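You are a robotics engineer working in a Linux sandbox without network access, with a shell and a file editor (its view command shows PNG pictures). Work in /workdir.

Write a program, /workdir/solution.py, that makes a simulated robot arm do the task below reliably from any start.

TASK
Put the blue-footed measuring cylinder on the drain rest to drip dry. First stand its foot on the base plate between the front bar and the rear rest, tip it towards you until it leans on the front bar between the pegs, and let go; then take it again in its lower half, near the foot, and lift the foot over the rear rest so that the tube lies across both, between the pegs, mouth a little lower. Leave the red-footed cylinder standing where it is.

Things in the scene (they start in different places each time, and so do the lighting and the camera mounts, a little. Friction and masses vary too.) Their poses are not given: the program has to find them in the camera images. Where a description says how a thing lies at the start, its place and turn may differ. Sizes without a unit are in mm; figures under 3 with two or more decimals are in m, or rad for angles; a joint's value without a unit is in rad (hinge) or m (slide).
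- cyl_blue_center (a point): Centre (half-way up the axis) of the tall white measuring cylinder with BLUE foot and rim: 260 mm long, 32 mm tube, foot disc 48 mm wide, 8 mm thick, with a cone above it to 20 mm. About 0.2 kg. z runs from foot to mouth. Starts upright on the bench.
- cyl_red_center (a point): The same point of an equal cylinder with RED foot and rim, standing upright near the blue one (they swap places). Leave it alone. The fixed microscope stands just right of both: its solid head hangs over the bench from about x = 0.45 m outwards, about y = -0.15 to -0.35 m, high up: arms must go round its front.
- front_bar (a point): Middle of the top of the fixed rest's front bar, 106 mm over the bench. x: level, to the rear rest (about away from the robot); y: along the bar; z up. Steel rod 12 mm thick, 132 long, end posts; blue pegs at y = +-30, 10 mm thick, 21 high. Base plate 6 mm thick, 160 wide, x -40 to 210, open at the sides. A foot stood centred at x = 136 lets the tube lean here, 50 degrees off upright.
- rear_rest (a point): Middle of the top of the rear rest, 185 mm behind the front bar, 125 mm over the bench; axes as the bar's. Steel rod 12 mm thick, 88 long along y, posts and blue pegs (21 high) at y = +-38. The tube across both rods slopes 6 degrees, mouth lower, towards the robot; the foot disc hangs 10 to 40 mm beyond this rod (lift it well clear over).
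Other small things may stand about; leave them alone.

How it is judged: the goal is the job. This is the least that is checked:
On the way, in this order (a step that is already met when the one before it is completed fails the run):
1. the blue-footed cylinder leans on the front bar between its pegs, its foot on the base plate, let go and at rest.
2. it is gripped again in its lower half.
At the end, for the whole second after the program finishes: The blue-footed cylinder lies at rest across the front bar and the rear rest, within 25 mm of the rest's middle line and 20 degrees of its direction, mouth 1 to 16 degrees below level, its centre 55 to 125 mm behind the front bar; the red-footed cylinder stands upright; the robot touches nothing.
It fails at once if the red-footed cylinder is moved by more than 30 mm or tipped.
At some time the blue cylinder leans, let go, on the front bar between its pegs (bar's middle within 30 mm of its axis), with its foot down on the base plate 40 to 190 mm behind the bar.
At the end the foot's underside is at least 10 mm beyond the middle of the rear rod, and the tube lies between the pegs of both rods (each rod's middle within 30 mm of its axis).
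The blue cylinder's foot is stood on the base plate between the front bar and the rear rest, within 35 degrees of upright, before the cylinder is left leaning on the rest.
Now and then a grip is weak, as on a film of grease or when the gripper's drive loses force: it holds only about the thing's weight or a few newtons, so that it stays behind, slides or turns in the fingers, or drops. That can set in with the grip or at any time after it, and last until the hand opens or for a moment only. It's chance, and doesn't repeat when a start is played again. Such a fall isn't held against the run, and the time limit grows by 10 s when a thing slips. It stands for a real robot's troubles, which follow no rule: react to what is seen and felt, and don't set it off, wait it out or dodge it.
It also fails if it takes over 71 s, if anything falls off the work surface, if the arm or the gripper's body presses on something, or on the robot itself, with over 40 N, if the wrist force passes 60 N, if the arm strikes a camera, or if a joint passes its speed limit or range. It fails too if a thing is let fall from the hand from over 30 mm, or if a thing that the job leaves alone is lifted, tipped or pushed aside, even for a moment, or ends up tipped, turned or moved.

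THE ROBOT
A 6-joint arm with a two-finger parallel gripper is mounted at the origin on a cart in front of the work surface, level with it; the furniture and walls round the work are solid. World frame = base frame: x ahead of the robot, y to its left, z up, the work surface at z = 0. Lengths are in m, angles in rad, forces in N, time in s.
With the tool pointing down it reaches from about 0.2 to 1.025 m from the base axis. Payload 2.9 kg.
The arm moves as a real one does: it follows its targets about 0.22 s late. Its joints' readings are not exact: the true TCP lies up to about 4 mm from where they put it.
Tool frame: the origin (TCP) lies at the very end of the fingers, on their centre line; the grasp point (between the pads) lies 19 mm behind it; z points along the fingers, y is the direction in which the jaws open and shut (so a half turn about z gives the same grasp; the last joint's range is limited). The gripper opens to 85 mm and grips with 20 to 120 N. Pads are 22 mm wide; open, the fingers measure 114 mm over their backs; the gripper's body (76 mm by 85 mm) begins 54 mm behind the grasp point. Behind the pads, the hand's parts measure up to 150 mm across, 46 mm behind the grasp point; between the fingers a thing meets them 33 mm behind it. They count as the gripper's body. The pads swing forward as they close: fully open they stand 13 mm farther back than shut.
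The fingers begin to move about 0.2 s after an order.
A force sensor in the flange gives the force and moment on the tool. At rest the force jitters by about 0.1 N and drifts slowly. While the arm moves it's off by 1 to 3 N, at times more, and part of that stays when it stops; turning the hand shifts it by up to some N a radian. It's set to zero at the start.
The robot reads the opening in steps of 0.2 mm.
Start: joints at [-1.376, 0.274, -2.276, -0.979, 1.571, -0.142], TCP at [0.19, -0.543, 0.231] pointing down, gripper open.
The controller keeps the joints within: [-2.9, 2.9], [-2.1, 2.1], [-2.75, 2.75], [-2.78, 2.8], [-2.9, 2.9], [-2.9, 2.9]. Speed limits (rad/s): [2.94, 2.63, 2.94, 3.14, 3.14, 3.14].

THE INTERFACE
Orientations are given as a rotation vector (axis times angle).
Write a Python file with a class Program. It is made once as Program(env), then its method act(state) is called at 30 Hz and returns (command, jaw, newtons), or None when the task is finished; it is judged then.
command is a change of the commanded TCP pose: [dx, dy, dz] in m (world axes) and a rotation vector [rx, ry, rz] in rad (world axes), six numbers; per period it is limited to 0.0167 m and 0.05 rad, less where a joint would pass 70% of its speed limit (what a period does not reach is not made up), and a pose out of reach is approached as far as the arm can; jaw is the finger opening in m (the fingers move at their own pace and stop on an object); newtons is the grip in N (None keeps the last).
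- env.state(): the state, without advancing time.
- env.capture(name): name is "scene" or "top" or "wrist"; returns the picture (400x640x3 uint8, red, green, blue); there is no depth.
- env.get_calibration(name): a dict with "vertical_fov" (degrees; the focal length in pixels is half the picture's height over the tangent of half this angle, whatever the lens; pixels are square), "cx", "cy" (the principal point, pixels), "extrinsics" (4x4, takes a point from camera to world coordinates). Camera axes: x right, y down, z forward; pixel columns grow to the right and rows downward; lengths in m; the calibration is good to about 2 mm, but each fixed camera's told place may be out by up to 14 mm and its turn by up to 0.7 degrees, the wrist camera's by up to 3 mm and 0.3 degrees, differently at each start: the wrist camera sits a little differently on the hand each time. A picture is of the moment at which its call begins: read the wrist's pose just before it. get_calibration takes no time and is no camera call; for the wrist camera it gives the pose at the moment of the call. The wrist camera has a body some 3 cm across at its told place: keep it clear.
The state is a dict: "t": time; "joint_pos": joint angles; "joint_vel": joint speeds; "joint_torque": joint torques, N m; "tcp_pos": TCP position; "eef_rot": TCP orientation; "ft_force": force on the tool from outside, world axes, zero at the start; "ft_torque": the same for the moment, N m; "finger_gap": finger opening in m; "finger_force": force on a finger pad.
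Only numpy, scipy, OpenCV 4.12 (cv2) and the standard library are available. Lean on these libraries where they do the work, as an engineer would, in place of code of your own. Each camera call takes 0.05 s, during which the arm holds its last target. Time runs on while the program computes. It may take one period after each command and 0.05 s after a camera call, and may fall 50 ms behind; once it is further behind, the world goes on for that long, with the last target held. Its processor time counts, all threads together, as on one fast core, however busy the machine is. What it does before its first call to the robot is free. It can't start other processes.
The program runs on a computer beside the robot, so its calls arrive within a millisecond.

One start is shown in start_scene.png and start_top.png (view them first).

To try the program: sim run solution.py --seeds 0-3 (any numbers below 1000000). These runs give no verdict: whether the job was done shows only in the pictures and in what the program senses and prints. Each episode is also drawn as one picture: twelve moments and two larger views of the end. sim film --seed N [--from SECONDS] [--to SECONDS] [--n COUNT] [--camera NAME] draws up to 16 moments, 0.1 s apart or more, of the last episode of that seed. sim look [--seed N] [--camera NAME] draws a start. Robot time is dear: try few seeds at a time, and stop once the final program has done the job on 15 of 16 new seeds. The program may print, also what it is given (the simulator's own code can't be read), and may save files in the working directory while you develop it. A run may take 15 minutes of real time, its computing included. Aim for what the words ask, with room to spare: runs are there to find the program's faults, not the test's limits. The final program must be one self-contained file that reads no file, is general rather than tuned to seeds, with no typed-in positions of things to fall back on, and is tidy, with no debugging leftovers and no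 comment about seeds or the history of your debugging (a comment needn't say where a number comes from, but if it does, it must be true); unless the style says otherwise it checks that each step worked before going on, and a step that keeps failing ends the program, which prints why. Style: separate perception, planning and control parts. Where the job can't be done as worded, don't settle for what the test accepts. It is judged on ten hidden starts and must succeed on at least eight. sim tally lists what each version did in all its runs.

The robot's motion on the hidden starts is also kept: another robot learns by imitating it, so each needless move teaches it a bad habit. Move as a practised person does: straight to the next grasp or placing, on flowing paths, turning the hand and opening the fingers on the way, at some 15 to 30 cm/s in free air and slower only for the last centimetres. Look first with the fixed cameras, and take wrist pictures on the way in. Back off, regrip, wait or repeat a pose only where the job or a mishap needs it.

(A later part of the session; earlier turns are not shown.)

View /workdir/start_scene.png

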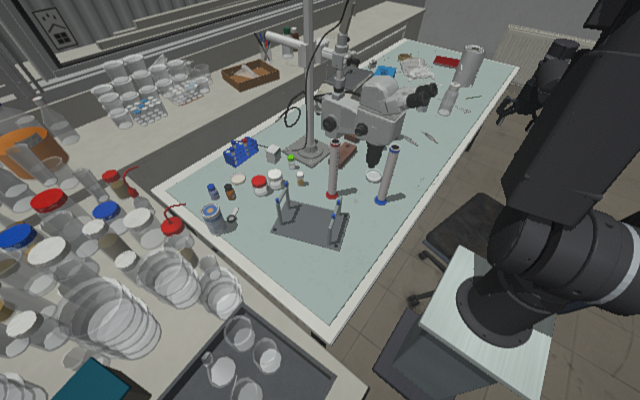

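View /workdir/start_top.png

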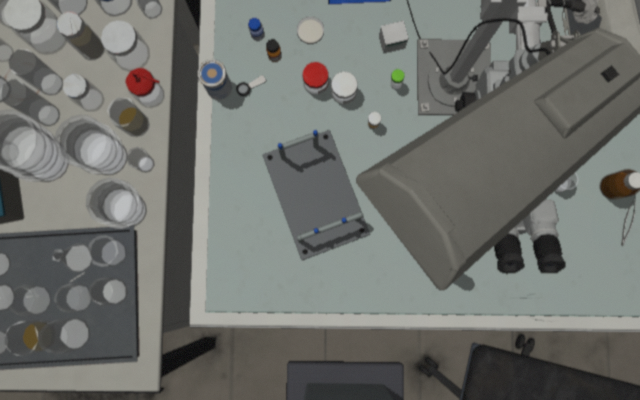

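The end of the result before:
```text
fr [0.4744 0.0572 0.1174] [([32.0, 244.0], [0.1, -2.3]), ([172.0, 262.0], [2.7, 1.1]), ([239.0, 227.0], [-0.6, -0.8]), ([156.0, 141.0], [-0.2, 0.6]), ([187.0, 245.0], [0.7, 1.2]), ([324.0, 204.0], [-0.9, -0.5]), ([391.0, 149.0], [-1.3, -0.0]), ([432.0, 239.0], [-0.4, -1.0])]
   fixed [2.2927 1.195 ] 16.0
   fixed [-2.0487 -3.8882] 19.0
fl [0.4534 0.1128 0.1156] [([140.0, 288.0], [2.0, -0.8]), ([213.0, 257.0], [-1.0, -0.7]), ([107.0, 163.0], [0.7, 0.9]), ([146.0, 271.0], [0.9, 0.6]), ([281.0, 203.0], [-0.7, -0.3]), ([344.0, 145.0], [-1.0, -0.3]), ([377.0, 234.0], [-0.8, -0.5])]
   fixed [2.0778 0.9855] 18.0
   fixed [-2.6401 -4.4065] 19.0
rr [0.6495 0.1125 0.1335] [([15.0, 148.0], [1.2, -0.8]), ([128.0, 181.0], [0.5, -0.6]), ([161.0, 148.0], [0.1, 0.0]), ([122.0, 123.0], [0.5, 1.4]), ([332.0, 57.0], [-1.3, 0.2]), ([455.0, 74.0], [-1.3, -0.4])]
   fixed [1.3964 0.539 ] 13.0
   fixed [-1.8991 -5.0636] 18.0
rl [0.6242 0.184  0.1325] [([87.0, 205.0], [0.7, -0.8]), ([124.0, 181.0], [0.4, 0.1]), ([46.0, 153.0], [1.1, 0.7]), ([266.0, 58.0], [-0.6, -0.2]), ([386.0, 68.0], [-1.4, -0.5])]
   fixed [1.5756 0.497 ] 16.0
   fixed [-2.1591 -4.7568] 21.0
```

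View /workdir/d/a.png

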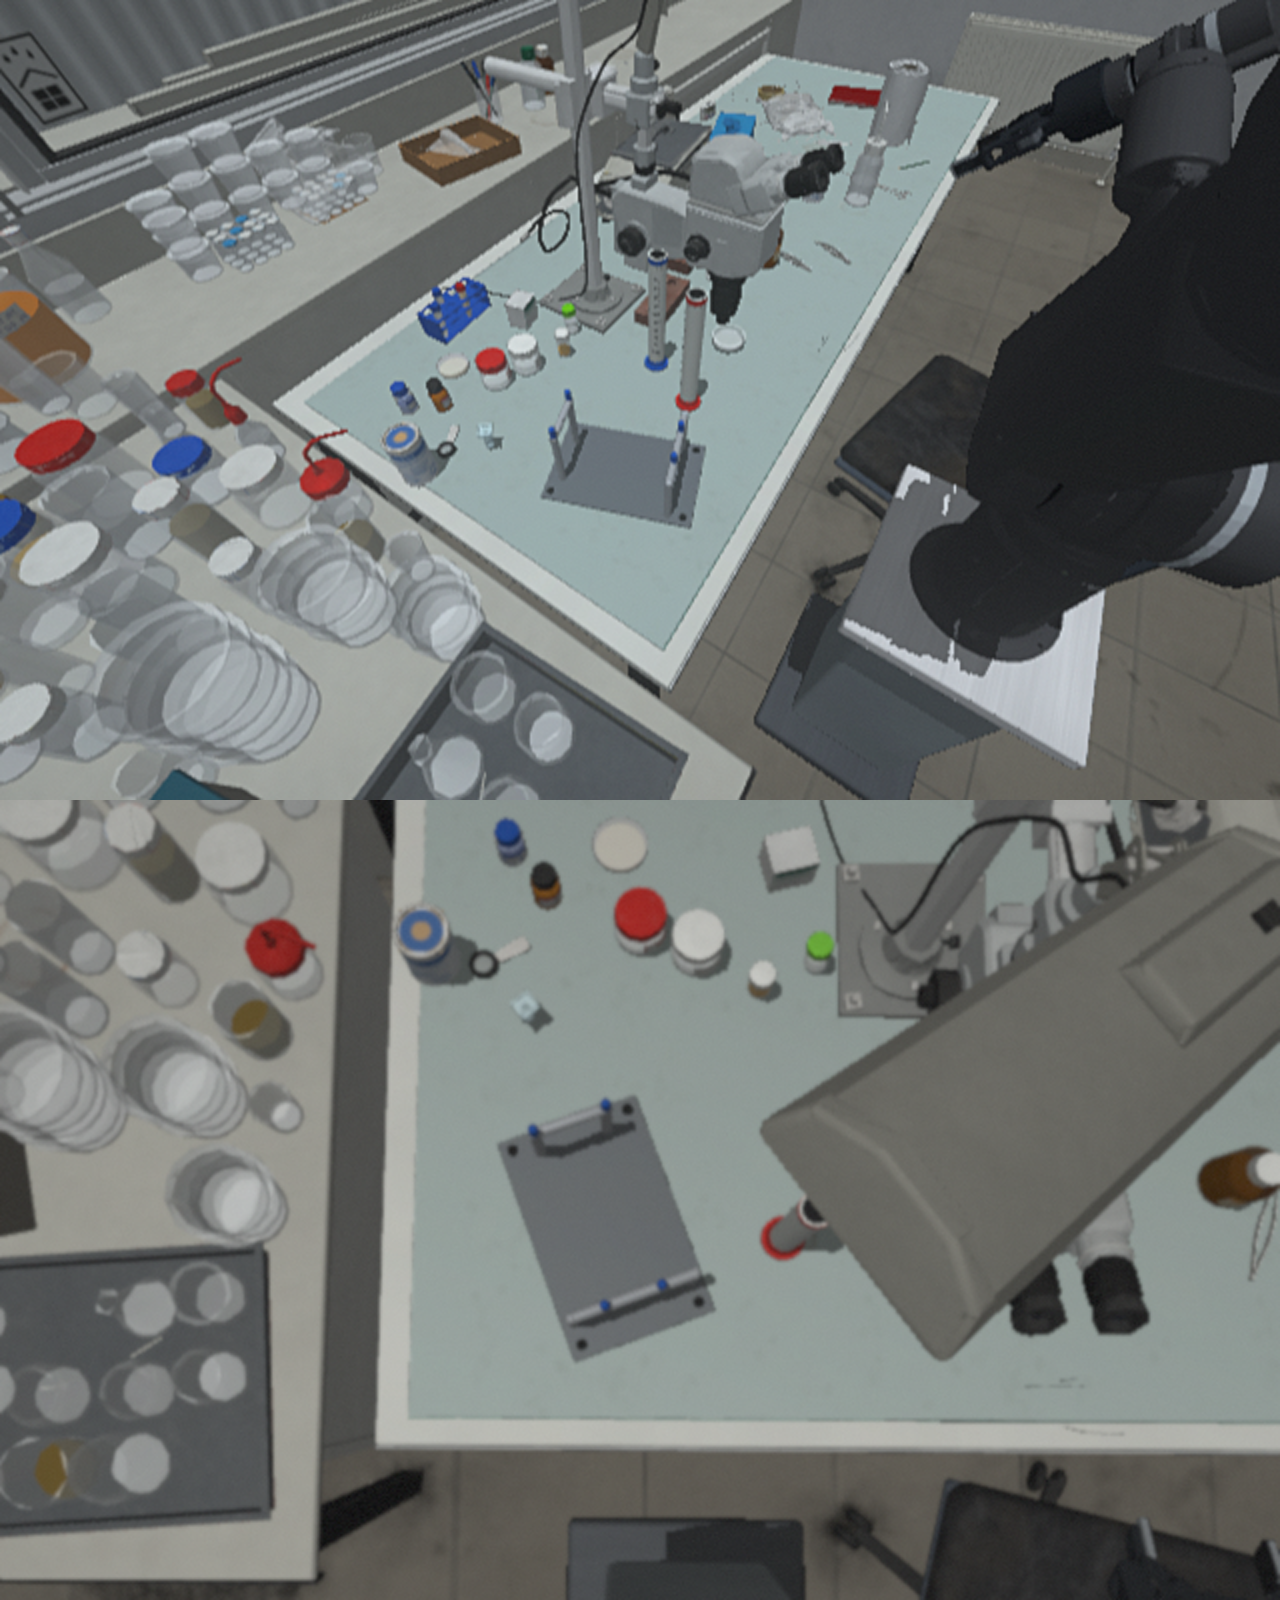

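```bash
cd /workdir; python3 -c "
from dev.u import *
L,P=pickle.load(open('d/survey.pk','rb'))
S=P[0]['scene'][0];T=P[0]['top'][0]
def t(a,b): return tri((S,a[0]/2,a[1]/2),(T,b[0]/2,b[1]/2-400))
print('table corner',t((752,768),(317,1578)),'bench',t((668,685),(378,1445)),'redcap',t((324,475),(274,946)),'stack',t((325,590),(165,1075)),'stack2',t((440,610),(220,1190)),'can',t((400,437),(421,931)),'knob2',t((628,240),(925,990)),'vial',t((562,333),(762,972)))
G=[pickle.load(open(f'd/g{k}.pk','rb')) for k in range(6)]
print(tri(*[(g['top'][0],u,v) for g,(u,v) in zip(G,[(356,149),(359,162),(357,156),(381,165),(359,178),(356,144)])]))
"
```

```text
table corner [0.1894 0.3959 0.0985] bench [ 0.3123  0.3571 -0.0106] redcap [0.8017 0.4305 0.1871] stack [0.6731 0.5283 0.1856] stack2 [0.559  0.4736 0.1693] can [0.8494 0.3045 0.0877] knob2 [ 0.7435 -0.1942  0.2082] vial [ 0.8131 -0.0569  0.0455]
[0.4477 0.0634 1.1242]
```

```bash
cd /workdir; cat > solution.py <<'E'
"""Lays the blue-footed measuring cylinder on the drain rest.

The cylinder is gripped below its mouth, carried in from the side, stood on the base plate,
tipped on to the front bar and let go. It is then gripped near its foot, and the foot is
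lifted over the rear rod.

Perception (Scene) fits the rest, both cylinders and the cameras' mounting errors to coloured
markers. Planning turns that estimate into tool paths. Control (Arm) follows them. Program
runs the steps and checks each one.

Poses are 4x4 matrices. A cylinder's frame lies in the underside of its foot, with z towards
the mouth. The rest's frame lies on the bench below the middle of the front bar.
"""
from itertools import permutations, product

import cv2
import numpy as np
from scipy.interpolate import BSpline
from scipy.optimize import brentq, least_squares
from scipy.spatial.transform import Rotation, Slerp

UP = np.array([0.0, 0.0, 1.0])

LENGTH, TUBE_R, FOOT_R = 0.260, 0.016, 0.024
PLATE_TOP, PLATE_HALF_WIDTH, PLATE_X = 0.006, 0.080, (-0.040, 0.210)
ROD_R = 0.006
FRONT_BAR = np.array([0.0, 0.0, 0.100])
REAR_ROD = np.array([0.185, 0.0, 0.119])
PEGS = np.array([[0.0, -0.030, 0.1165], [0.0, 0.030, 0.1165],
                 [0.185, -0.038, 0.1345], [0.185, 0.038, 0.1345]])
STAND_X = 0.136                       # where the foot is stood, behind the front bar
LAID_X = REAR_ROD[0] + 0.032          # where the foot's underside ends up


class Failure(Exception):
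    """The job cannot be finished; the message says why."""


# ------------------------------------------------------------------------------ geometry

def frame(position, yaw=0.0, pitch=0.0, roll=0.0):
    """Pose, or array of poses, from a position and turns about z, y and x."""
    position = np.asarray(position, float)
    angles = np.stack(np.broadcast_arrays(yaw, pitch, roll, position[..., 0])[:3], -1)
    pose = np.zeros(angles.shape[:-1] + (4, 4))
    pose[..., :3, :3] = Rotation.from_euler("ZYX", angles).as_matrix()
    pose[..., :3, 3] = position
    pose[..., 3, 3] = 1.0
    return pose


def transform(pose, points):
    return np.asarray(points) @ np.swapaxes(pose[..., :3, :3], -1, -2) + pose[..., :3, 3]


def shifted(pose, offset):
    return frame(offset) @ pose


def unit(vector):
    return vector / np.linalg.norm(vector, axis=-1, keepdims=True)


def wrap(angle):
    return (angle + np.pi) % (2 * np.pi) - np.pi


def turned_to(pose, axis):
    """The pose turned about its origin, the shortest way, until its z lies along axis."""
    result = pose.copy()
    result[:3, :3] = Rotation.align_vectors([axis], [pose[:3, 2]])[0].as_matrix() @ pose[:3, :3]
    return result


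def tilt_of(cylinder):
    return np.arccos(np.clip(cylinder[2, 2], -1.0, 1.0))


def rod_gap(foot, axis, rod):
    """Air between the tube and a rod that runs along y; all in the rest's frame."""
    normal = unit(np.array([axis[2], 0.0, -axis[0]]))
    return (foot - rod) @ normal - TUBE_R - ROD_R


def plate_margin(point):
    """How far a point in the rest's frame lies inside the plate's outline."""
    return min(point[0] - PLATE_X[0], PLATE_X[1] - point[0], PLATE_HALF_WIDTH - abs(point[1]))


def floor_height(point):
    return PLATE_TOP if plate_margin(point) > 0 else 0.0


# ---------------------------------------------------------------------------- perception

CAMERAS = ("scene", "top", "wrist")
BENCH_AREA = np.array([[0.30, -0.35], [0.82, 0.40]])     # the part of the bench that is searched


def find_blobs(picture, channel, min_purity):
    """Rows of (column, row, area) of the patches in which one colour channel dominates."""
    planes = list(cv2.split(picture))
    own = planes.pop(channel)
    excess = cv2.subtract(own, cv2.max(*planes))
    mask = (excess > cv2.convertScaleAbs(own, alpha=min_purity)) & (excess > 14)
    _, _, stats, centres = cv2.connectedComponentsWithStats(mask.view(np.uint8))
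    blobs = np.c_[centres, stats[:, cv2.CC_STAT_AREA]][1:]
    return blobs[blobs[:, 2] >= 4]


class View:
    """One picture, reduced to its blue and red blobs, with the camera's told pose."""

    def __init__(self, env, name):
        calibration = env.get_calibration(name)
        picture = env.capture(name)
        self.camera = CAMERAS.index(name)
        self.pose = np.array(calibration["extrinsics"])
        self.focal = picture.shape[0] / 2 / np.tan(np.radians(calibration["vertical_fov"]) / 2)
        self.centre = np.array([calibration["cx"], calibration["cy"]])
        self.blobs = {"blue": find_blobs(picture, 2, 0.25), "red": find_blobs(picture, 0, 0.42)}


class Marker:
    """A coloured part of a cylinder: a surface of revolution with a (radius, height) outline."""

    def __init__(self, outline, sectors=32):
        outline = np.array(outline)
        middle, edge = (outline[1:] + outline[:-1]) / 2, np.diff(outline, axis=0)
        angle = (np.arange(sectors) + 0.5) * 2 * np.pi / sectors
        ring = np.c_[np.cos(angle), np.sin(angle), np.zeros(sectors)]

        def revolve(rows):
            return (rows[:, :1, None] * ring + rows[:, 1:, None] * UP).reshape(-1, 3)

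        self.points = revolve(middle)
        self.facets = revolve(edge[:, ::-1] * [1, -1] * middle[:, :1] * 2 * np.pi / sectors)
        self.radius = outline[:, 0].max()
        self.height = outline[:, 1].mean()

    def seen_from(self, eye):
        """Centre and apparent area of the part that the tube does not hide from an eye."""
        sight = unit(eye - self.points)
        area = np.maximum((self.facets * sight).sum(1), 0.0)
        run = -(self.points * sight)[:, :2].sum(1) / ((sight[:, :2] ** 2).sum(1) + 1e-9)
        nearest = self.points + run[:, None] * sight
        area[(run > 0) & (np.hypot(*nearest[:, :2].T) < TUBE_R) & (nearest[:, 2] > 0.008)] = 0.0
        area += 1e-12
        return area @ self.points / area.sum(), area.sum()


FOOT = Marker([(0, 0), (0.012, 0), (FOOT_R, 0), (FOOT_R, 0.008), (0.0215, 0.008), (0.019, 0.008),
               (0.0175, 0.014), (TUBE_R, 0.020)])
RIM = Marker([(0.0165, 0.246), (0.0165, 0.256)])
PEG_RADIUS = 0.005


def support_errors(support, foot, axis):
    """How far a cylinder, in the rest's frame, is from resting in the named way."""
    under_foot = foot[2] - FOOT_R * np.hypot(*axis[:2]) - floor_height(foot)
    if support == "standing":
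        return [foot[2] - floor_height(foot), LENGTH * axis[0], LENGTH * axis[1]]
    if support == "leaning":
        return [under_foot, rod_gap(foot, axis, FRONT_BAR)]
    if support == "across":
        return [rod_gap(foot, axis, FRONT_BAR), rod_gap(foot, axis, REAR_ROD)]
    if support == "lying":
        mouth = foot + LENGTH * axis
        return [under_foot, mouth[2] - TUBE_R - floor_height(mouth)]
    return []


class Scene:
    """Running least-squares estimate of the things' poses and the cameras' errors.

    The state holds the rest (x, y, yaw), the bench's height as the arm reads it, the red
    cylinder (x, y), the blue one (foot, and two tilts away from self.blue_turn) and a shift
    and a turn for each camera.
    """

    REST, LEVEL, RED, BLUE, MOUNTS = slice(0, 3), 3, slice(4, 6), slice(6, 11), slice(11, 29)

    def __init__(self, views):
        fixed, wrist = [0.007] * 3 + [0.006] * 3, [0.0017] * 3 + [0.003] * 3
        self.state = np.zeros(29)
        self.cov = np.diag(np.square([0.05, 0.05, 0.2, 0.002] + [0.05] * 7 + 2 * fixed + wrist))
        self.blue_turn = np.eye(3)
        self.state[self.REST] = self._search_rest(views)
        self.state[self.RED] = self._search_standing(views, "red")[:2, 3]
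        self.expect_blue(self._search_standing(views, "blue"), 0.03, "standing")
        self.update(views, 0.030, ("pegs", "red", "blue"))

    @property
    def rest(self):
        x, y, yaw = self.state[self.REST]
        return frame([x, y, self.state[self.LEVEL]], yaw)

    @property
    def red(self):
        return frame([*self.state[self.RED], self.state[self.LEVEL]])

    @property
    def blue(self):
        pose = np.eye(4)
        pose[:3, :3] = self._blue_rotation(self.state)
        pose[:3, 3] = self.state[self.BLUE][:3]
        return pose

    @property
    def blue_on_rest(self):
        return np.linalg.inv(self.rest) @ self.blue

    def _blue_rotation(self, state):
        return self.blue_turn @ cv2.Rodrigues(np.r_[state[self.BLUE][3:], 0.0])[0]

    def expect_blue(self, pose, spread, support=None):
        """Starts the blue cylinder's estimate afresh; spread is in m, along its own axes."""
        spread = np.broadcast_to(spread, 3)
        self.support = support
        self.blue_turn = pose[:3, :3].copy()
        self.state[self.BLUE] = np.r_[pose[:3, 3], 0.0, 0.0]
        self.cov[self.BLUE, :] = self.cov[:, self.BLUE] = 0.0
        block = self.cov[self.BLUE, self.BLUE]
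        block[:3, :3] = self.blue_turn @ np.diag(spread ** 2) @ self.blue_turn.T
        block[3:, 3:] = np.diag((spread[[1, 0]] / LENGTH) ** 2)

    def allow_drift(self):
        """The error of the arm's readings changes as it moves, so the rest seems to shift."""
        self.cov[[0, 1, self.LEVEL], [0, 1, self.LEVEL]] += 0.0004 ** 2

    # Camera model

    def _camera(self, view, state):
        error = state[self.MOUNTS].reshape(3, 6)[view.camera]
        told = view.pose[:3, :3]
        return told @ cv2.Rodrigues(error[3:])[0], view.pose[:3, 3] + told @ error[:3]

    def _project(self, view, points, state):
        rotation, eye = self._camera(view, state)
        local = (points - eye) @ rotation
        return view.centre + view.focal * local[..., :2] / local[..., 2:], local[..., 2]

    def _rays(self, view, blobs):
        rotation, eye = self._camera(view, self.state)
        return eye, unit(np.c_[(blobs[:, :2] - view.centre) / view.focal, np.ones(len(blobs))]
                         @ rotation.T)

    def _at_height(self, view, blobs, height):
        """Where the blobs' lines of sight cross a height over the searched part of the bench."""
        eye, rays = self._rays(view, blobs)
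        points = eye + rays * (height - eye[2]) / rays[:, 2:]
        return points[((points[:, :2] > BENCH_AREA[0]) & (points[:, :2] < BENCH_AREA[1])).all(1)]

    # Matching markers with blobs

    def _match(self, view, colour, point, area, radius, gate):
        """The blob that fits an expected marker, as (pixel, spread in pixels, miss in m)."""
        pixel, depth = self._project(view, point, self.state)
        blobs = view.blobs[colour]
        if depth < 0.05 or not len(blobs):
            return None
        scale = view.focal / depth
        slant = np.hypot(1.0, np.linalg.norm(pixel - view.centre) / view.focal)
        ratio = blobs[:, 2] / (area * scale ** 2 * slant)
        tolerance = 1.4 + 20.0 / blobs[:, 2]
        miss = np.linalg.norm(blobs[:, :2] - pixel, axis=1) / scale
        miss[(ratio > tolerance) | (ratio < 1 / tolerance)] = np.inf
        best = miss.argmin()
        if miss[best] > gate:
            return None
        spread = 0.5 + scale * (0.0004 + 0.5 * radius * min(abs(1 - ratio[best]), 0.5))
        return blobs[best, :2], spread, miss[best]

    def _match_pegs(self, view, rest, gate):
        eye = view.pose[:3, 3]
        for peg, point in zip(PEGS, transform(rest, PEGS)):
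            side_on = np.hypot(*unit(eye - point)[:2])
            area = np.pi * PEG_RADIUS ** 2 + 2 * PEG_RADIUS * 0.013 * side_on
            match = self._match(view, "blue", point, area, PEG_RADIUS, gate)
            if match:
                yield peg, match

    def _match_cylinder(self, view, colour, pose, gate):
        eye = (self._camera(view, self.state)[1] - pose[:3, 3]) @ pose[:3, :3]
        for marker in (FOOT, RIM):
            centre, area = marker.seen_from(eye)
            match = self._match(view, colour, transform(pose, centre), area, marker.radius, gate)
            if match:
                yield centre, match

    @staticmethod
    def _score(matches, gate):
        return sum(1.0 - 0.5 * match[2] / gate for _, match in matches)

    def _best_cylinder(self, views, colour, poses, gate):
        scores = [sum(self._score(self._match_cylinder(view, colour, pose, gate), gate)
                      for view in views) for pose in poses]
        return (poses[np.argmax(scores)], max(scores)) if scores else (None, 0.0)

    def _loose_blobs(self, view, colour):
        """The blobs of a colour that are not pegs."""
        blobs = view.blobs[colour]
        pegs, depth = self._project(view, transform(self.rest, PEGS), self.state)
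        miss = np.linalg.norm(blobs[:, None, :2] - pegs, axis=2) * np.abs(depth) / view.focal
        return blobs[miss.min(1) > 0.008]

    # Searching

    def _search_rest(self, views):
        best, best_score = None, 3.5
        for view, (right, left) in product(views, (PEGS[:2], PEGS[2:])):
            for a, b in permutations(self._at_height(view, view.blobs["blue"], right[2]), 2):
                yaw = np.arctan2(a[0] - b[0], b[1] - a[1])
                if abs(np.linalg.norm(a - b) - (left - right)[1]) > 0.012 or abs(yaw) > 1.3:
                    continue
                origin = (a + b) / 2 - transform(frame([0, 0, 0], yaw), (right + left) / 2)
                rest = frame(origin, yaw)
                score = sum(self._score(self._match_pegs(v, rest, 0.04), 0.04) for v in views)
                if score > best_score:
                    best, best_score = np.r_[origin[:2], yaw], score
        if best is None:
            raise Failure("the drain rest's pegs were not found")
        return best

    def _search_standing(self, views, colour):
        poses = [frame([*point[:2], 0.0]) for view, marker in product(views, (FOOT, RIM))
                 for point in self._at_height(view, self._loose_blobs(view, colour), marker.height)]
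        into_rest = np.linalg.inv(self.rest)
        poses = [pose for pose in poses if plate_margin(transform(into_rest, pose[:3, 3])) < 0]
        pose, score = self._best_cylinder(views, colour, poses, 0.030)
        if score < 0.6:
            raise Failure(f"the {colour}-footed cylinder was not found")
        return pose

    def search_blue(self, views):
        """Looks for the blue cylinder in any pose; returns whether both its ends were seen."""
        span = RIM.height - FOOT.height
        loose = [(view, self._loose_blobs(view, "blue")) for view in views]
        feet = [point for (view, blobs), height in product(loose, (0.008, 0.030, 0.085, 0.145))
                for point in self._at_height(view, blobs[blobs[:, 2] > 25], height)]
        poses = []
        for foot, (view, blobs) in product(feet, loose):
            eye, rays = self._rays(view, blobs)
            along = rays @ (foot - eye)
            slack = span ** 2 - ((foot - eye) @ (foot - eye) - along ** 2)
            for side in (-1, 1):
                rims = eye + rays * (along + side * np.sqrt(np.maximum(slack, 0.0)))[:, None]
                for rim in rims[(slack > -0.006) & (rims[:, 2] > -0.02) & (rims[:, 2] < 0.31)]:
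                    axis = unit(rim - foot)
                    poses.append(frame(foot - FOOT.height * axis, np.arctan2(-axis[1], -axis[0]),
                                       -np.arccos(axis[2])))
        pose, score = self._best_cylinder(views, "blue", poses, 0.020)
        if score < 2.1:
            return False
        self.expect_blue(pose, 0.03)
        seen = self.update(views, 0.020, ("blue",))
        local = self.blue_on_rest
        misfit = {name: np.abs(support_errors(name, local[:3, 3], local[:3, 2])).max()
                  for name in ("standing", "leaning", "across", "lying")}
        support = min(misfit, key=misfit.get)
        if misfit[support] < 0.012:
            self.expect_blue(self.blue, 0.02, support)
            seen = self.update(views, 0.020, ("blue",))
        return seen == {FOOT, RIM}

    # Fitting

    def update(self, views, gate, things):
        """Refines the estimate with new views; returns the blue cylinder's markers seen."""
        rest, poses = self.rest, {"red": self.red, "blue": self.blue}
        sightings = []
        for view, thing in product(views, things):
            matches = (self._match_pegs(view, rest, gate) if thing == "pegs"
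                       else self._match_cylinder(view, thing, poses[thing], gate))
            sightings += [(view, thing, point, *match[:2]) for point, match in matches]
        whiten = np.linalg.inv(np.linalg.cholesky(self.cov))
        support = self.support if "blue" in things else None
        while sightings:
            fit = least_squares(
                lambda x: np.r_[self._errors(x, sightings, support), whiten @ (x - self.state)],
                self.state, x_scale=np.sqrt(np.diag(self.cov)), max_nfev=3, ftol=1e-2)
            errors = np.linalg.norm(fit.fun[:2 * len(sightings)].reshape(-1, 2), axis=1)
            if errors.max() < 4.0:
                self.state, self.cov = fit.x, np.linalg.inv(fit.jac.T @ fit.jac)
                break
            del sightings[errors.argmax()]
        return {FOOT if point[2] < LENGTH / 2 else RIM
                for _, thing, point, _, _ in sightings if thing == "blue"}

    def _errors(self, state, sightings, support):
        """Pixel errors of the sightings, then the support's errors, in standard deviations."""
        level = state[self.LEVEL]
        x, y, yaw = state[self.REST]
        placed = {"pegs": (cv2.Rodrigues(yaw * UP)[0], np.array([x, y, level])),
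                  "red": (np.eye(3), np.array([*state[self.RED], level])),
                  "blue": (self._blue_rotation(state), state[self.BLUE][:3])}
        errors = []
        for view, thing, point, pixel, spread in sightings:
            rotation, origin = placed[thing]
            errors.append((self._project(view, rotation @ point + origin, state)[0] - pixel) / spread)
        (rest_turn, rest_origin), (blue_turn, foot) = placed["pegs"], placed["blue"]
        gaps = support_errors(support, (foot - rest_origin) @ rest_turn, blue_turn[:, 2] @ rest_turn)
        return np.concatenate(errors + [np.array(gaps) / 0.001])

    def held_marker(self, view, pose, marker):
        """Where a wrist view shows a held cylinder's marker, in m across the line of sight."""
        eye = (self._camera(view, self.state)[1] - pose[:3, 3]) @ pose[:3, :3]
        centre, area = marker.seen_from(eye)
        pixel, depth = self._project(view, transform(pose, centre), self.state)
        blobs = view.blobs["blue"]
        blobs = blobs[blobs[:, 2] > 0.3 * area * (view.focal / depth) ** 2]
        if not len(blobs):
            return None
        nearest = np.linalg.norm(blobs[:, :2] - pixel, axis=1).argmin()
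        return (blobs[nearest, :2] - view.centre) * depth / view.focal


# ------------------------------------------------------------------------------ planning

SHOULDER_Z, SIDE_OFFSET, UPPER_ARM, FOREARM, WRIST_LINK, HAND_LENGTH = (
    0.3215, 0.0815, 0.458, 0.3667, 0.2407, 0.2269)
FLANGE_TURN = np.array([[0.0, -1.0, 0.0], [0.0, 0.0, -1.0], [1.0, 0.0, 0.0]])
JOINT_RANGE = np.array([2.9, 2.1, 2.75, 2.78, 2.9, 2.9])
JOINT_SPEED = np.array([2.94, 2.63, 2.94, 3.14, 3.14, 3.14])
HAND_DOWN = frame([0, 0, 0], roll=np.pi)

# Spheres (x, y, z, radius) round the hand and its camera, in the tool frame.
HAND = np.array([(0, side * y, z, r) for side in (-1, 1) for y, z, r in
                 ((0.040, -0.020, 0.014), (0.046, -0.048, 0.020), (0.050, -0.072, 0.023))]
                + [(0, 0, -0.105, 0.045), (0, 0, -0.160, 0.048), (0, 0, -0.227, 0.060),
                   (0.0655, 0.004, -0.142, 0.021)])
CYLINDER = np.array([(0, 0, 0.010, FOOT_R)] + [(0, 0, z, 0.018) for z in np.linspace(0.05, 0.25, 6)])
# Boxes (low corner, high corner) round the fixed furniture.
MICROSCOPE_FRONT = 0.41
FURNITURE = np.array([[(MICROSCOPE_FRONT, -0.35, 0.34), (0.70, -0.18, 0.47)],     # eyepieces
                      [(0.47, -0.35, 0.16), (0.90, -0.17, 0.47)],                 # head
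                      [(0.68, -0.40, 0.00), (1.00, -0.16, 0.90)],                 # stand
                      [(0.15, 0.43, 0.00), (1.20, 0.90, 0.22)]])                  # side table
# Capsules (end, end, radius) round the rest's rods, posts and pegs, in its frame.
REST_BARS = ([((0, -0.066, 0.100), (0, 0.066, 0.100), ROD_R),
              ((0.185, -0.044, 0.119), (0.185, 0.044, 0.119), ROD_R)]
             + [((x, side * y, low), (x, side * y, high), ROD_R) for side in (-1, 1)
                for x, y, low, high in ((0, 0.060, 0, 0.100), (0, 0.030, 0.100, 0.121),
                                        (0.185, 0.038, 0, 0.140))])

PAD_DEPTH = 0.016                     # how far behind the fingertips the tube's axis is held
MOUTH_GRIP = (0.225, np.radians(58))  # height up the tube, and angle between tube and fingers
FOOT_GRIP = (0.072, np.radians(67))
CARRY_HEIGHT = 0.018


def solve_joints(tools):
    """Joint angles for tool poses, the links' end points, and how far each is out of range."""
    wrist = tools[:, :3, 3] - HAND_LENGTH * tools[:, :3, 2]
    radius = np.maximum(np.hypot(wrist[:, 0], wrist[:, 1]), SIDE_OFFSET)
    q1 = np.arctan2(wrist[:, 1], wrist[:, 0]) - np.arcsin(SIDE_OFFSET / radius)
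    ahead = np.c_[np.cos(q1), np.sin(q1), 0 * q1]
    left = np.cross(UP, ahead)
    turn = np.stack([ahead, left, np.broadcast_to(UP, ahead.shape)], 1) @ tools[:, :3, :3] @ FLANGE_TURN.T
    slope = np.arctan2(turn[:, 2, 1], -turn[:, 0, 1])
    q5 = np.arccos(np.clip(turn[:, 1, 1], -1, 1))
    q6 = -np.arctan2(turn[:, 1, 2], turn[:, 1, 0])
    knee = wrist - WRIST_LINK * (np.sin(slope)[:, None] * ahead + np.cos(slope)[:, None] * UP)
    out, high = (knee * ahead).sum(1), knee[:, 2] - SHOULDER_Z
    cosine = (out ** 2 + high ** 2 - UPPER_ARM ** 2 - FOREARM ** 2) / (2 * UPPER_ARM * FOREARM)
    bend = np.arccos(np.clip(cosine, -1, 1))
    q2 = np.arctan2(out, high) - np.arctan2(FOREARM * np.sin(bend), UPPER_ARM + FOREARM * np.cos(bend))
    joints = np.c_[q1, q2, -bend, wrap(slope - q2 - bend), q5, q6]
    elbow = SHOULDER_Z * UP + UPPER_ARM * (np.sin(q2)[:, None] * ahead + np.cos(q2)[:, None] * UP)
    excess = np.max([(np.abs(joints) - JOINT_RANGE + 0.03).max(1), cosine - 0.97, 0.25 - q5], 0)
    return joints, (elbow - SIDE_OFFSET * left, knee - 1.2 * SIDE_OFFSET * left, knee, wrist), excess


def capsule_distance(points, start, end, radius):
    line = np.subtract(end, start)
    share = np.clip((points - start) @ line / (line @ line), 0, 1)
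    return np.linalg.norm(points - start - share[..., None] * line, axis=-1) - radius


def spheres_at(poses, spheres):
    centres = np.einsum("nij,kj->nki", poses[:, :3, :3], spheres[:, :3]) + poses[:, None, :3, 3]
    return centres, spheres[:, 3]


def spline(controls, count):
    """Points along a smooth curve from the first control point to the last."""
    controls = np.array(controls, float)
    knots = np.r_[0, 0, np.linspace(0, 1, len(controls) - 1), 1, 1]
    return BSpline(knots, controls, 2)(np.linspace(0, 1, count))


def pose_spline(controls, count):
    """Poses along a smooth curve through control rows (x, y, z, yaw, pitch, roll)."""
    rows = spline(controls, count)
    return frame(rows[:, :3], *rows[:, 3:].T)


def tool_row(tool, near_yaw=0.0):
    yaw, pitch, roll = Rotation.from_matrix((tool @ HAND_DOWN)[:3, :3]).as_euler("ZYX")
    return np.r_[tool[:3, 3], near_yaw + wrap(yaw - near_yaw), pitch, roll]


def straight(start, end, count=30):
    share = np.linspace(0, 1, count)
    poses = frame(start[:3, 3] + share[:, None] * (end - start)[:3, 3])
    poses[:, :3, :3] = Slerp([0, 1], Rotation.from_matrix([start[:3, :3], end[:3, :3]]))(share).as_matrix()
    return poses


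def starting_at(tool, path):
    """The path bent so that it starts at the given pose and still ends where it did."""
    return straight(tool @ np.linalg.inv(path[0]), np.eye(4), len(path)) @ path


def backed_off(tool, distance):
    return tool @ frame([0, 0, -distance])


def grip_pose(height, angle):
    """The tool's pose in the frame of the cylinder that it grips."""
    return frame([0, 0, height], pitch=angle) @ HAND_DOWN @ frame([0, 0, PAD_DEPTH])


def heading_of(cylinder):
    """The direction from the mouth to the foot, seen from above."""
    return np.arctan2(-cylinder[1, 2], -cylinder[0, 2])


def levelled(cylinder, yaw):
    """The same cylinder with its y axis level, for a hand that comes from the direction yaw."""
    return frame(cylinder[:3, 3], yaw, -tilt_of(cylinder))


def tipped(standing, tilts):
    """Poses of a cylinder rolled over the front edge of its foot."""
    return standing @ frame([-FOOT_R, 0, 0], pitch=-np.asarray(tilts)) @ frame([FOOT_R, 0, 0])


def tilt_on_bar(foot, gap=0.0):
    """The tilt at which the tube passes the front bar with a gap; foot is in the rest's frame."""
    run, rise = foot[..., 0] - FRONT_BAR[0], FRONT_BAR[2] - foot[..., 2]
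    return np.arctan2(run, rise) - np.arcsin((TUBE_R + ROD_R + gap) / np.hypot(run, rise))


class Planner:
    """Makes tool paths from the scene's estimate and picks those with room to spare."""

    COARSE, FINE = 20, 120

    def __init__(self, scene):
        self.scene = scene

    def costs(self, paths, grip=None, blue=None):
        """Travel plus penalties for tight spots; grip is given while the cylinder is carried."""
        paths = np.array(paths)
        tools = paths.reshape(-1, 4, 4)
        joints, (elbow, housing, knee, wrist), excess = solve_joints(tools)
        links = np.stack([(elbow + housing) / 2, housing, knee, (2 * knee + wrist) / 3,
                          (knee + 2 * wrist) / 3], 1)
        hand = spheres_at(tools, HAND)
        arm = (links, np.array([0.07, 0.08, 0.08, 0.06, 0.06]))
        low = [hand] if grip is None else [hand, spheres_at(tools @ np.linalg.inv(grip), CYLINDER)]
        red, into_rest = self.scene.red[:3, 3], np.linalg.inv(self.scene.rest)
        squeeze = np.zeros(len(tools))

        def keep(distance, margin):
            np.maximum(squeeze, 1 - distance.min(1) / margin, out=squeeze)

        for centres, radii in low + [arm]:
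            keep(capsule_distance(centres, red, red + 0.25 * UP, 0.020) - radii, 0.045)
            keep(capsule_distance(centres, 0 * UP, 0.25 * UP, 0.09) - radii, 0.020)
            for corner, opposite in FURNITURE:
                outside = np.maximum(corner - centres, centres - opposite)
                keep(np.linalg.norm(np.maximum(outside, 0), axis=-1) - radii, 0.030)
        for centres, radii in low:
            local = transform(into_rest, centres)
            for bar in REST_BARS:
                keep(capsule_distance(local, *bar) - radii, 0.018)
        if blue is not None:
            keep(capsule_distance(hand[0], blue[:3, 3], transform(blue, 0.245 * UP), TUBE_R) - hand[1], 0.008)
        penalty = (squeeze ** 2 + 20.0 * (excess > 0)).reshape(len(paths), -1).max(1)
        turning = np.abs(np.diff(joints.reshape(len(paths), -1, 6), axis=1)).max(2)
        travel = np.linalg.norm(np.diff(paths[..., :3, 3], axis=1), axis=2).sum(1)
        return travel + 0.08 * turning.sum(1) + penalty + 20.0 * (turning.max(1) > 1.5)

    @staticmethod
    def _cheapest(costs, what):
        if np.min(costs) > 5.0:
            raise Failure(f"no clear path {what}")
        return int(np.argmin(costs))

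    # Reaching for the cylinder

    def _reach_controls(self, tool, goal):
        """Control rows from the tool's pose to a grip, round the microscope's front if need be."""
        start, end = tool_row(tool), tool_row(goal)
        near = tool_row(backed_off(goal, 0.06))
        if np.linalg.norm(start[:3] - end[:3]) < 0.07 and abs(start[3] - end[3]) < 0.3:
            return [start, (start + end) / 2, end]
        over = tool_row(backed_off(goal, 0.13))
        over[2] = max(over[2], 0.335)
        over[4] *= 0.8
        if start[1] > FURNITURE[0, 1, 1]:
            away = tool_row(backed_off(tool, 0.07))
            away[2] = max(away[2], 0.335)
            return [start, away, over, near, end]
        beside = [MICROSCOPE_FRONT - 0.135, FURNITURE[0, 0, 1], 0.335, -0.6, 0, 0]
        past = [MICROSCOPE_FRONT - 0.09, FURNITURE[0, 1, 1] + 0.15, 0.375, 0.35 * end[3], 0.1, 0]
        return [start, beside, past, over, near, end]

    def reach_mouth(self, tool):
        """Path to a grip below the mouth of the standing cylinder, chosen with the carry in mind."""
        blue, grip = self.scene.blue, grip_pose(*MOUTH_GRIP)
        stances = [frame(blue[:3, 3], yaw) for yaw in np.radians(np.arange(-20, 111, 13))]
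        options = [self._reach_controls(tool, stance @ grip) for stance in stances]
        costs = self.costs([pose_spline(rows, self.COARSE) @ HAND_DOWN for rows in options], blue=blue)
        for index in range(len(costs)):
            shortlisted = costs[index] <= np.sort(costs)[0] + 0.6
            costs[index] += self._carry_options(stances[index], grip)[1].min() if shortlisted else 10.0
        best = self._cheapest(costs, "to the cylinder's mouth")
        return pose_spline(options[best], self.FINE) @ HAND_DOWN

    def reach_foot(self, tool):
        """Path along the leaning tube to a grip as near its foot as the rear rest allows."""
        blue = self.scene.blue
        blue = levelled(blue, heading_of(blue))
        options, extra = [], []
        for higher, steeper in product((0.0, 0.015, 0.030, 0.045), np.radians([0, 8])):
            goal = blue @ grip_pose(FOOT_GRIP[0] + higher, FOOT_GRIP[1] - steeper)
            rows = [tool_row(tool), tool_row(backed_off(tool, 0.055)),
                    tool_row(backed_off(goal, 0.105)), tool_row(backed_off(goal, 0.04)), tool_row(goal)]
            if np.linalg.norm((goal - tool)[:3, 3]) < 0.09:
                rows = [rows[0], tool_row(backed_off(goal, 0.03)), rows[-1]]
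            options.append(rows)
            extra.append(6.0 * higher + 0.5 * steeper)
        costs = self.costs([pose_spline(rows, self.COARSE) @ HAND_DOWN for rows in options]) + extra
        return pose_spline(options[self._cheapest(costs, "to the cylinder's foot")], self.FINE) @ HAND_DOWN

    # Moving it

    def _carry_options(self, stance, grip):
        """Ways of carrying the upright cylinder low over the bench into the rest's open side."""
        rest = self.scene.rest
        into_rest = np.linalg.inv(rest)
        x, y, z = transform(into_rest, stance[:3, 3])
        local = into_rest @ stance
        yaw = np.arctan2(local[1, 0], local[0, 0])
        height = max(CARRY_HEIGHT, z + 0.008)
        lifted = np.array([x, y, height + 0.002])
        gate = np.array([STAND_X - 0.015, np.clip(y, -0.085, 0.085), height])
        aside = np.cross(UP, gate - lifted)
        options = []
        for swerve, turned in product((0, -0.25, 0.25, -0.5, 0.5, -0.85, 0.85), (0.5, 0.1, 0.9)):
            options.append([[x, y, z, yaw, 0, 0], [*lifted, yaw, 0, 0],
                            [*((lifted + gate) / 2 + swerve * aside), yaw * (1 - turned), 0, 0],
                            [*gate, 0.25 * yaw * (1 - turned), 0, 0],
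                            [STAND_X, 0, height, 0, 0, 0], [STAND_X, 0, PLATE_TOP + 0.004, 0, 0, 0]])
        return options, self.costs([rest @ pose_spline(rows, self.COARSE) @ grip for rows in options], grip)

    def carry(self, tool, grip):
        options, costs = self._carry_options(tool @ np.linalg.inv(grip), grip)
        rows = options[self._cheapest(costs, "from the cylinder to the rest")]
        return starting_at(tool, self.scene.rest @ pose_spline(rows, self.FINE) @ grip)

    def tip(self, tool, grip):
        """Path that rolls the standing cylinder over its foot's edge until it meets the front bar."""
        rest = self.scene.rest
        foot = (np.linalg.inv(rest) @ tool @ np.linalg.inv(grip))[:3, 3]
        standing = frame(foot, np.arctan2(foot[1], foot[0]))
        on_plate = frame([*foot[:2], PLATE_TOP])
        tilt = brentq(lambda t: rod_gap(*tipped(on_plate, t)[:3, [3, 2]].T, FRONT_BAR), 0.2, 1.3)
        return starting_at(tool, rest @ tipped(standing, np.linspace(0, tilt, self.FINE)) @ grip)

    def _along_bar(self, tool, grip, rows):
        """Path that leads the foot through rows of (x, z, the tube's gap over the front bar)."""
        x, z, gap = spline(rows, self.FINE).T
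        feet = np.c_[x, 0 * x, z]
        path = self.scene.rest @ frame(feet, pitch=-tilt_on_bar(feet, gap)) @ grip
        start = np.linalg.inv(path[0]) @ tool
        share = np.minimum(np.arange(self.FINE) * 2, self.FINE - 1)
        return path @ straight(start, np.eye(4), self.FINE)[share]

    def lift_over(self, tool, grip):
        """Path that lifts the foot over the rear rod and ends with the tube just above both rods."""
        x, _, z = (np.linalg.inv(self.scene.rest) @ tool @ np.linalg.inv(grip))[:3, 3]
        slope = np.arctan2(REAR_ROD[2] - FRONT_BAR[2], REAR_ROD[0])
        laid_z = FRONT_BAR[2] + LAID_X * np.tan(slope) + (TUBE_R + ROD_R) / np.cos(slope)
        clear_x, clear_z = REAR_ROD[0] - 0.040, REAR_ROD[2] + ROD_R + FOOT_R + 0.022
        rows = [(x, z, 0.0)]
        if z < REAR_ROD[2]:
            rows += [(min(x + 0.012, clear_x), (z + clear_z) / 2.5, 0.004), (clear_x, clear_z, 0.004)]
        else:
            rows += [(x, clear_z, 0.004)]
        rows += [(LAID_X, clear_z + 0.004, 0.004), (LAID_X, laid_z + 0.004, 0.004)]
        return self._along_bar(tool, grip, rows)


# ------------------------------------------------------------------------------- control

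PERIOD = 1 / 30
LAG = 0.22
MAX_STEP, MAX_TURN = 0.0165, 0.049
OPEN_WIDE, OPEN_NARROW = 0.076, 0.062
GRIP_FORCE = 60.0
BUMP_FORCE = 25.0


class Arm:
    """Follows tool paths. Its motions are generators that yield one command per period."""

    def __init__(self, state):
        self.state = state
        self.target = self.tool
        self.jaw = state["finger_gap"]

    @property
    def time(self):
        return self.state["t"]

    @property
    def force(self):
        return np.array(self.state["ft_force"])

    @property
    def tool(self):
        pose = frame(self.state["tcp_pos"])
        pose[:3, :3] = Rotation.from_rotvec(self.state["eef_rot"]).as_matrix()
        return pose

    @property
    def holding(self):
        return abs(self.state["finger_gap"] - 2 * TUBE_R) < 0.008

    def step(self, goal):
        """Moves the target towards a pose by no more than the controller takes in one period."""
        shift = (goal - self.target)[:3, 3]
        turn = cv2.Rodrigues(goal[:3, :3] @ self.target[:3, :3].T)[0].ravel()
        joints = solve_joints(np.array([self.target, goal]))[0]
        share = 1 / max(1.0, np.linalg.norm(shift) / MAX_STEP, np.linalg.norm(turn) / MAX_TURN,
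                        (np.abs(joints[1] - joints[0]) / (0.65 * JOINT_SPEED * PERIOD)).max())
        self.target = shifted(self.target, share * shift)
        self.target[:3, :3] = cv2.Rodrigues(share * turn)[0] @ self.target[:3, :3]
        yield share * np.r_[shift, turn], self.jaw, GRIP_FORCE
        return share == 1.0

    def hold(self, seconds, until=lambda: False):
        end = self.time + seconds
        while self.time < end and not until():
            yield from self.step(self.target)

    def halt(self):
        """Calls the target back to where the hand is."""
        here = self.tool
        while not (yield from self.step(here)):
            pass

    @staticmethod
    def _timetable(path, speed, spin, creep):
        """Times for the path's poses: ramps at both ends, and a slow last two centimetres."""
        steps = np.linalg.norm(np.diff(path[:, :3, 3], axis=0), axis=1)
        turns = Rotation.from_matrix(path[:, :3, :3])
        joints = np.abs(np.diff(solve_joints(path)[0], axis=0))
        speeds = np.minimum(speed, creep + 3.0 * np.maximum(steps[::-1].cumsum()[::-1] - 0.012, 0))
        spans = np.max([steps / speeds, (turns[1:] * turns[:-1].inv()).magnitude() / spin,
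                        (joints / (0.42 * JOINT_SPEED)).max(1), np.full(len(steps), 1e-4)], 0)
        done = spans.cumsum() - spans / 2
        pace = np.minimum(1.0, np.sqrt(np.minimum(done / 0.17, (spans.sum() - done) / 0.08)))
        return np.r_[0, (spans / pace).cumsum()], turns

    def follow(self, path, speed, spin=0.9, creep=0.06, interrupt=None, offset=None):
        """Runs along a path; returns False if interrupt() stopped it.

        offset() gives a shift of the path's end that is blended in on the way.
        """
        times, turns = self._timetable(path, speed, spin, creep)
        slerp = Slerp(times, turns)
        clock, before, calm, shift = 0.0, self.time - PERIOD, self.force, np.zeros(3)
        while True:
            elapsed, before = min(self.time - before, 2.5 * PERIOD), self.time
            clock = min(clock + elapsed, times[-1])
            if offset:
                shift += (offset() - shift) * elapsed / np.clip(times[-1] - clock, elapsed, 0.4)
            goal = frame(shift + [np.interp(clock, times, column) for column in path[:, :3, 3].T])
            goal[:3, :3] = slerp(clock).as_matrix()
            arrived = yield from self.step(goal)
            if np.linalg.norm(self.force - calm) > BUMP_FORCE:
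                yield from self.halt()
                return False
            if arrived and clock == times[-1]:
                return True
            if interrupt and interrupt():
                return False

    def touch_down(self, depth):
        """Lowers the hand until what it holds is borne from below; returns whether it was."""
        start, free = self.target, self.force[2]
        sunk = 0.0
        while sunk < depth + 0.003:
            free = min(free, self.force[2])
            if self.force[2] > free + 2.5:
                yield from self.step(shifted(self.target, (self.tool - self.target)[2, 3] * UP))
                return True
            sunk += 0.014 * PERIOD
            yield from self.step(shifted(start, -min(sunk, depth) * UP))
        return False

    def close(self):
        """Shuts the fingers and waits until they stop; returns whether they hold the tube."""
        self.jaw = 0.0
        yield from self.hold(1.5, lambda: self.state["finger_gap"] < 0.02
                             or self.holding and self.state["finger_force"] > 0.4 * GRIP_FORCE)
        yield from self.hold(0.05)
        return self.holding

    def release(self):
        self.jaw = OPEN_NARROW
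        yield from self.hold(1.0, lambda: self.state["finger_gap"] > 2 * TUBE_R + 0.010)


# ---------------------------------------------------------------------------------- task

class Program:
    ATTEMPTS = 6
    PICTURE_INTERVAL = 0.30

    def __init__(self, env):
        self.env = env
        self.arm = self.scene = self.planner = None
        self.last_picture = 0.0
        self.steps = self.run()

    def act(self, state):
        if self.arm is None:
            self.arm = Arm(state)
        self.arm.state = state
        try:
            return next(self.steps, None)
        except Failure as failure:
            print(f"Giving up: {failure}.")
            return None

    def wrist_view(self):
        self.last_picture = self.arm.time
        self.scene.allow_drift()
        return View(self.env, "wrist")

    def picture_due(self):
        return self.arm.time - self.last_picture > self.PICTURE_INTERVAL

    def run(self):
        arm = self.arm
        self.scene = scene = Scene([View(self.env, "scene"), View(self.env, "top")])
        self.planner = planner = Planner(scene)
        path = planner.reach_mouth(arm.target)
        first = scene.blue[:3, 3]
        print('plan', tool_row(path[-1]), scene.state[:11])
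        yield from arm.hold(0.03)

        def look(things):
            if self.picture_due() and arm.tool[1, 3] > -0.3:
                seen = scene.update([self.wrist_view()], 0.025, things)
                print(round(arm.time, 2), len(seen), (scene.state[:9] * 1000).round(1))

        arm.jaw = OPEN_WIDE
        yield from arm.follow(path, 0.30, interrupt=lambda: look(("pegs", "red", "blue")), offset=lambda: scene.blue[:3, 3] - first)
        print('close', arm.time)
        yield from arm.close()
        grip = np.linalg.inv(frame(scene.blue[:3, 3], tool_row(arm.tool)[3])) @ arm.tool
        print('grip', arm.time, (grip - grip_pose(*MOUTH_GRIP))[:3, 3], scene.state[11:].round(4))
        grip[1, 3] = 0
        path = planner.carry(arm.target, grip)
        first = scene.rest[:3, 3]
        yield from arm.follow(path, 0.22, interrupt=lambda: look(("pegs",)), offset=lambda: scene.rest[:3, 3] - first)
        yield from arm.hold(0.1)
        print('down', arm.time, (yield from arm.touch_down(0.010)), arm.time, (np.linalg.inv(scene.rest) @ arm.target @ np.linalg.inv(grip))[:3, 3])
        print((yield from arm.follow(planner.tip(arm.target, grip), 0.18, interrupt=lambda: look(("pegs",)))))
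        print('tipped', arm.time)
        yield from arm.hold(0.1)
        yield from arm.release()
        scene.expect_blue(arm.tool @ np.linalg.inv(grip), 0.01, "leaning")
        print(scene.blue_on_rest)
        path = planner.reach_foot(arm.target)
        first = transform(scene.blue, 0.07 * UP)
        yield from arm.follow(path, 0.22, interrupt=lambda: look(("pegs", "blue")), offset=lambda: transform(scene.blue, 0.07 * UP) - first)
        print(scene.blue_on_rest)
        print('close', arm.time)
        yield from arm.close()
        grip = np.linalg.inv(levelled(scene.blue, tool_row(arm.tool)[3])) @ arm.tool
        print('grip', arm.time, (grip - grip_pose(*FOOT_GRIP))[:3, 3])
        grip[1, 3] = 0
        yield from arm.follow(planner.lift_over(arm.target, grip), 0.15, interrupt=lambda: look(("pegs",)))
        yield from arm.hold(0.1)
        print('down', arm.time, (yield from arm.touch_down(0.010)), arm.time, (np.linalg.inv(scene.rest) @ arm.target @ np.linalg.inv(grip))[:3, 3])
        yield from arm.release()
        yield from arm.follow(straight(arm.target, backed_off(arm.target, 0.09)), 0.2, creep=0.2)
        yield from arm.hold(0.2)
        print(scene.search_blue([View(self.env, n) for n in CAMERAS]), scene.support, scene.blue_on_rest)
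E
cat > dev/off.py <<'E'
from dev.u import *
import time, solution as S
class Env:
    def __init__(s,g): s.g=g
    def get_calibration(s,n): return s.g[n][0]
    def capture(s,n): return s.g[n][1]
if __name__=='__main__':
  L,P=pickle.load(open('d/survey.pk','rb'))
  arm=S.Arm(L[300]);print(S.solve_joints(arm.tool[None])[0],L[300]['joint_pos'])
  for k in range(8):
    g=pickle.load(open(f'd/g{k}.pk','rb'));e=Env(g);t=time.time()
    sc=S.Scene([S.View(e,'scene'),S.View(e,'top')]);t1=time.time()
    arm=S.Arm(g['st']);pl=S.Planner(sc);p=pl.reach_mouth(arm.tool);t2=time.time()
    grip=S.grip_pose(*S.MOUTH_GRIP);c=pl.carry(p[-1],grip);t3=time.time();tp=pl.tip(c[-1],grip)
    b=sc.state[:9].copy()
    sc.expect_blue(tp[-1]@np.linalg.inv(grip),.01);rf=pl.reach_foot(tp[-1]);g2=np.linalg.inv(sc.blue)@rf[-1];lo=pl.lift_over(rf[-1],g2)
    print(b,S.tool_row(p[-1])[3].round(2),np.diff([t,t1,t2,t3]).round(2),g2[:3,3])
    print('   ',[(round(pl.costs([x],gg)[0],2),round(S.solve_joints(x)[2].max(),2),round(S.Arm._timetable(x,.25,.9,.06)[0][-1],1)) for x,gg in((p,None),(c,grip),(tp,None),(rf,None),(lo,None))])
  e=Env(P[0]);sc=S.Scene([S.View(e,'scene'),S.View(e,'top')]);print(sc.state[:11])
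  for p in P:
    t=time.time();v=S.View(Env(p),'wrist');n=sc.update([v],.025,('pegs','red','blue'));t=time.time()-t
    print(round(t,3),sc.state[:11],sc.state[-6:])
    for col,pose in(('blue',sc.blue),('red',sc.red)):
      eye=(v.pose[:3,3]-pose[:3,3])@pose[:3,:3]
      for m in (S.FOOT,S.RIM):
        ce,a=m.seen_from(eye);px,d=sc._project(v,S.transform(pose,ce),sc.state);b=v.blobs[col]
        if len(b):
          j=np.hypot(*(b[:,:2]-px).T).argmin();print('     ',col,m is S.FOOT,(b[j,:2]-px).round(1),round(b[j,2]/(a*(v.focal/d)**2*np.hypot(1,np.linalg.norm(px-v.centre)/v.focal)),2),end='')
    print()
E
python3 -m dev.off 2>&1 | sed 's/np.float64//g'
```

```text
[[ 0.2098 -0.2697 -2.1063 -0.1488  1.0024  0.3316]] [ 0.2098 -0.2695 -2.1064 -0.1492  1.0024  0.3316]
[ 0.4725  0.1884  0.3744 -0.0003  0.4695  0.0191  0.6201 -0.0892 -0.0003] 0.79 [0.2  0.22 0.03] [-0.0147 -0.      0.0657]
    [((1.27), (-0.27), (4.5)), ((0.4), (-0.41), (2.0)), ((0.35), (-0.18), (1.8)), ((0.37), (-0.18), (1.6)), ((0.36), (-0.13), (2.1))]
[ 0.4657  0.1723  0.5276 -0.0001  0.4408 -0.0744  0.7159 -0.1088 -0.0001] 1.24 [0.19 0.14 0.03] [-0.0147 -0.      0.0657]
    [((1.32), (-0.27), (4.7)), ((0.5), (-0.38), (2.1)), ((0.35), (-0.14), (1.8)), ((0.33), (-0.14), (1.6)), ((0.32), (-0.11), (2.1))]
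[ 0.4849  0.2254  0.631  -0.0003  0.4949 -0.0107  0.5851 -0.1032 -0.0003] 0.79 [0.19 0.22 0.03] [-0.0147 -0.      0.0657]
    [((1.22), (-0.27), (4.3)), ((0.51), (-0.33), (2.3)), ((0.35), (-0.24), (1.9)), ((0.33), (-0.24), (1.6)), ((0.31), (-0.25), (2.1))]
[ 0.4617  0.0878  0.3458  0.0002  0.5283 -0.0732  0.6321 -0.1272  0.0002] 1.24 [0.18 0.17 0.03] [-0.0147  0.      0.0657]
    [((1.59), (-0.27), (4.4)), ((0.81), (-0.37), (1.9)), ((0.35), (-0.07), (1.8)), ((0.33), (-0.07), (1.6)), ((20.33), (0.0), (2.2))]
[ 0.5     0.1936  0.373  -0.      0.4637 -0.0263  0.5848 -0.0029  0.    ] 0.33 [0.19 0.28 0.03] [-0.0147 -0.      0.0657]
    [((1.3), (-0.27), (4.5)), ((0.31), (-0.3), (1.6)), ((0.35), (-0.25), (1.9)), ((0.33), (-0.25), (1.6)), ((0.32), (-0.23), (2.1))]
[ 0.5044  0.2089  0.434  -0.0002  0.642  -0.0088  0.4362 -0.1116 -0.    ] 1.47 [0.19 0.17 0.03] [-0.0147 -0.      0.0657]
    [((1.09), (-0.06), (4.5)), ((0.72), (-0.06), (2.7)), ((0.36), (-0.26), (1.9)), ((0.33), (-0.27), (1.6)), ((0.31), (-0.27), (2.1))]
[ 0.4918  0.183   0.4673  0.0004  0.6769 -0.0668  0.5761 -0.0432  0.0004] 1.69 [0.19 0.15 0.03] [-0.0147  0.      0.0657]
    [((1.21), (-0.27), (4.7)), ((0.56), (-0.31), (2.7)), ((0.35), (-0.22), (1.8)), ((0.33), (-0.22), (1.6)), ((0.32), (-0.21), (2.1))]
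[ 0.4855  0.217   0.4201 -0.0002  0.4161 -0.0499  0.5912 -0.1131 -0.0002] 1.24 [0.21 0.18 0.03] [-0.0147  0.      0.0657]
    [((1.2), (-0.27), (4.4)), ((0.53), (-0.32), (2.5)), ((0.35), (-0.24), (1.9)), ((0.33), (-0.24), (1.6)), ((0.32), (-0.22), (2.1))]
[ 0.4616  0.0878  0.3458  0.0002  0.5283 -0.0732  0.6321 -0.1272  0.0002  0.0001 -0.    ]
0.09 [ 0.4616  0.0864  0.3482 -0.0001  0.5293 -0.0741  0.6324 -0.1283 -0.0001  0.0001 -0.    ] [-0.0001 -0.0001 -0.0002  0.0004 -0.0003  0.0006]
      blue True [-0.  -0.1] 0.9      blue False [-11.3 -50.5] 2.84      red True [-0.3  0.3] 0.86      red False [ 0.1 -1. ] 0.83
0.112 [ 0.4621  0.0865  0.3457 -0.0002  0.5297 -0.0744  0.6332 -0.1289 -0.0002  0.0001  0.0001] [ 0.0001  0.     -0.0002  0.0005 -0.0002  0.0012]
      blue True [0.1 0.1] 0.87      blue False [ 0.1 -0.7] 0.83      red True [0.1 0.2] 0.84      red False [ 0.1 -0.6] 0.83
0.118 [ 0.4617  0.0837  0.3461 -0.      0.5297 -0.0767  0.6332 -0.1313  0.0001  0.0002  0.0002] [0.0008 0.0006 0.0005 0.0009 0.0012 0.0024]
      blue True [ 6.4 -1.5] 0.42      blue False [ 0.3 -1.4] 0.89      red True [ 0.2 -0.2] 0.86      red False [ 0.1 -0.9] 0.91
0.104 [ 0.4644  0.0846  0.3479 -0.0006  0.5321 -0.0763  0.6367 -0.1305 -0.0005  0.     -0.    ] [-0.0015  0.0003  0.0023  0.0031  0.0014  0.0017]
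      blue True [ 1.2 -1.4] 0.89      blue False [4.9 8.1] 0.43      red True [ 1.  -1.1] 0.87      red False [ 2.1 -0. ] 0.92
0.12 [ 0.4647  0.0846  0.3489 -0.0012  0.5321 -0.0767  0.6368 -0.1315 -0.0011  0.0001 -0.    ] [-0.0016  0.0004  0.0021  0.0031  0.0021  0.0012]
      blue True [ 0.9 -0.3] 0.9      blue False [1.8 0.5] 0.91      red True [ 0.7 -0.4] 0.86      red False [1.2 0.9] 0.88
0.117 [ 0.4646  0.0832  0.3498 -0.0015  0.532  -0.0785  0.6367 -0.1334 -0.0013  0.0002 -0.0001] [-0.0004 -0.0004  0.0023  0.0027  0.0024 -0.0002]
      blue True [0.1 0.6] 0.9      blue False [0.5 1.1] 0.95      red True [0.2 0.1] 0.88      red False [0.2 1.3] 0.95
0.068 [ 0.4649  0.0834  0.3499 -0.0014  0.5322 -0.0785  0.6371 -0.1332 -0.0012  0.0001 -0.0001] [-0.0002 -0.0008  0.0024  0.0026  0.0018 -0.0007]
      blue True [1.2 0.5] 0.9      blue False [-156.1 -112.6] 0.94      red True [0.8 0.5] 0.88      red False [1.4 2.5] 0.87
0.083 [ 0.4651  0.0839  0.3499 -0.0014  0.5325 -0.0785  0.6375 -0.1333 -0.0013  0.0002 -0.0001] [-0.0005 -0.0008  0.0016  0.0028  0.0023 -0.0009]
      blue True [-0.4  0.3] 0.89      blue False [-260.5   42.4] 0.52      red True [-0.1 -0.1] 0.87      red False [-192.5  -10. ] 0.6
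```

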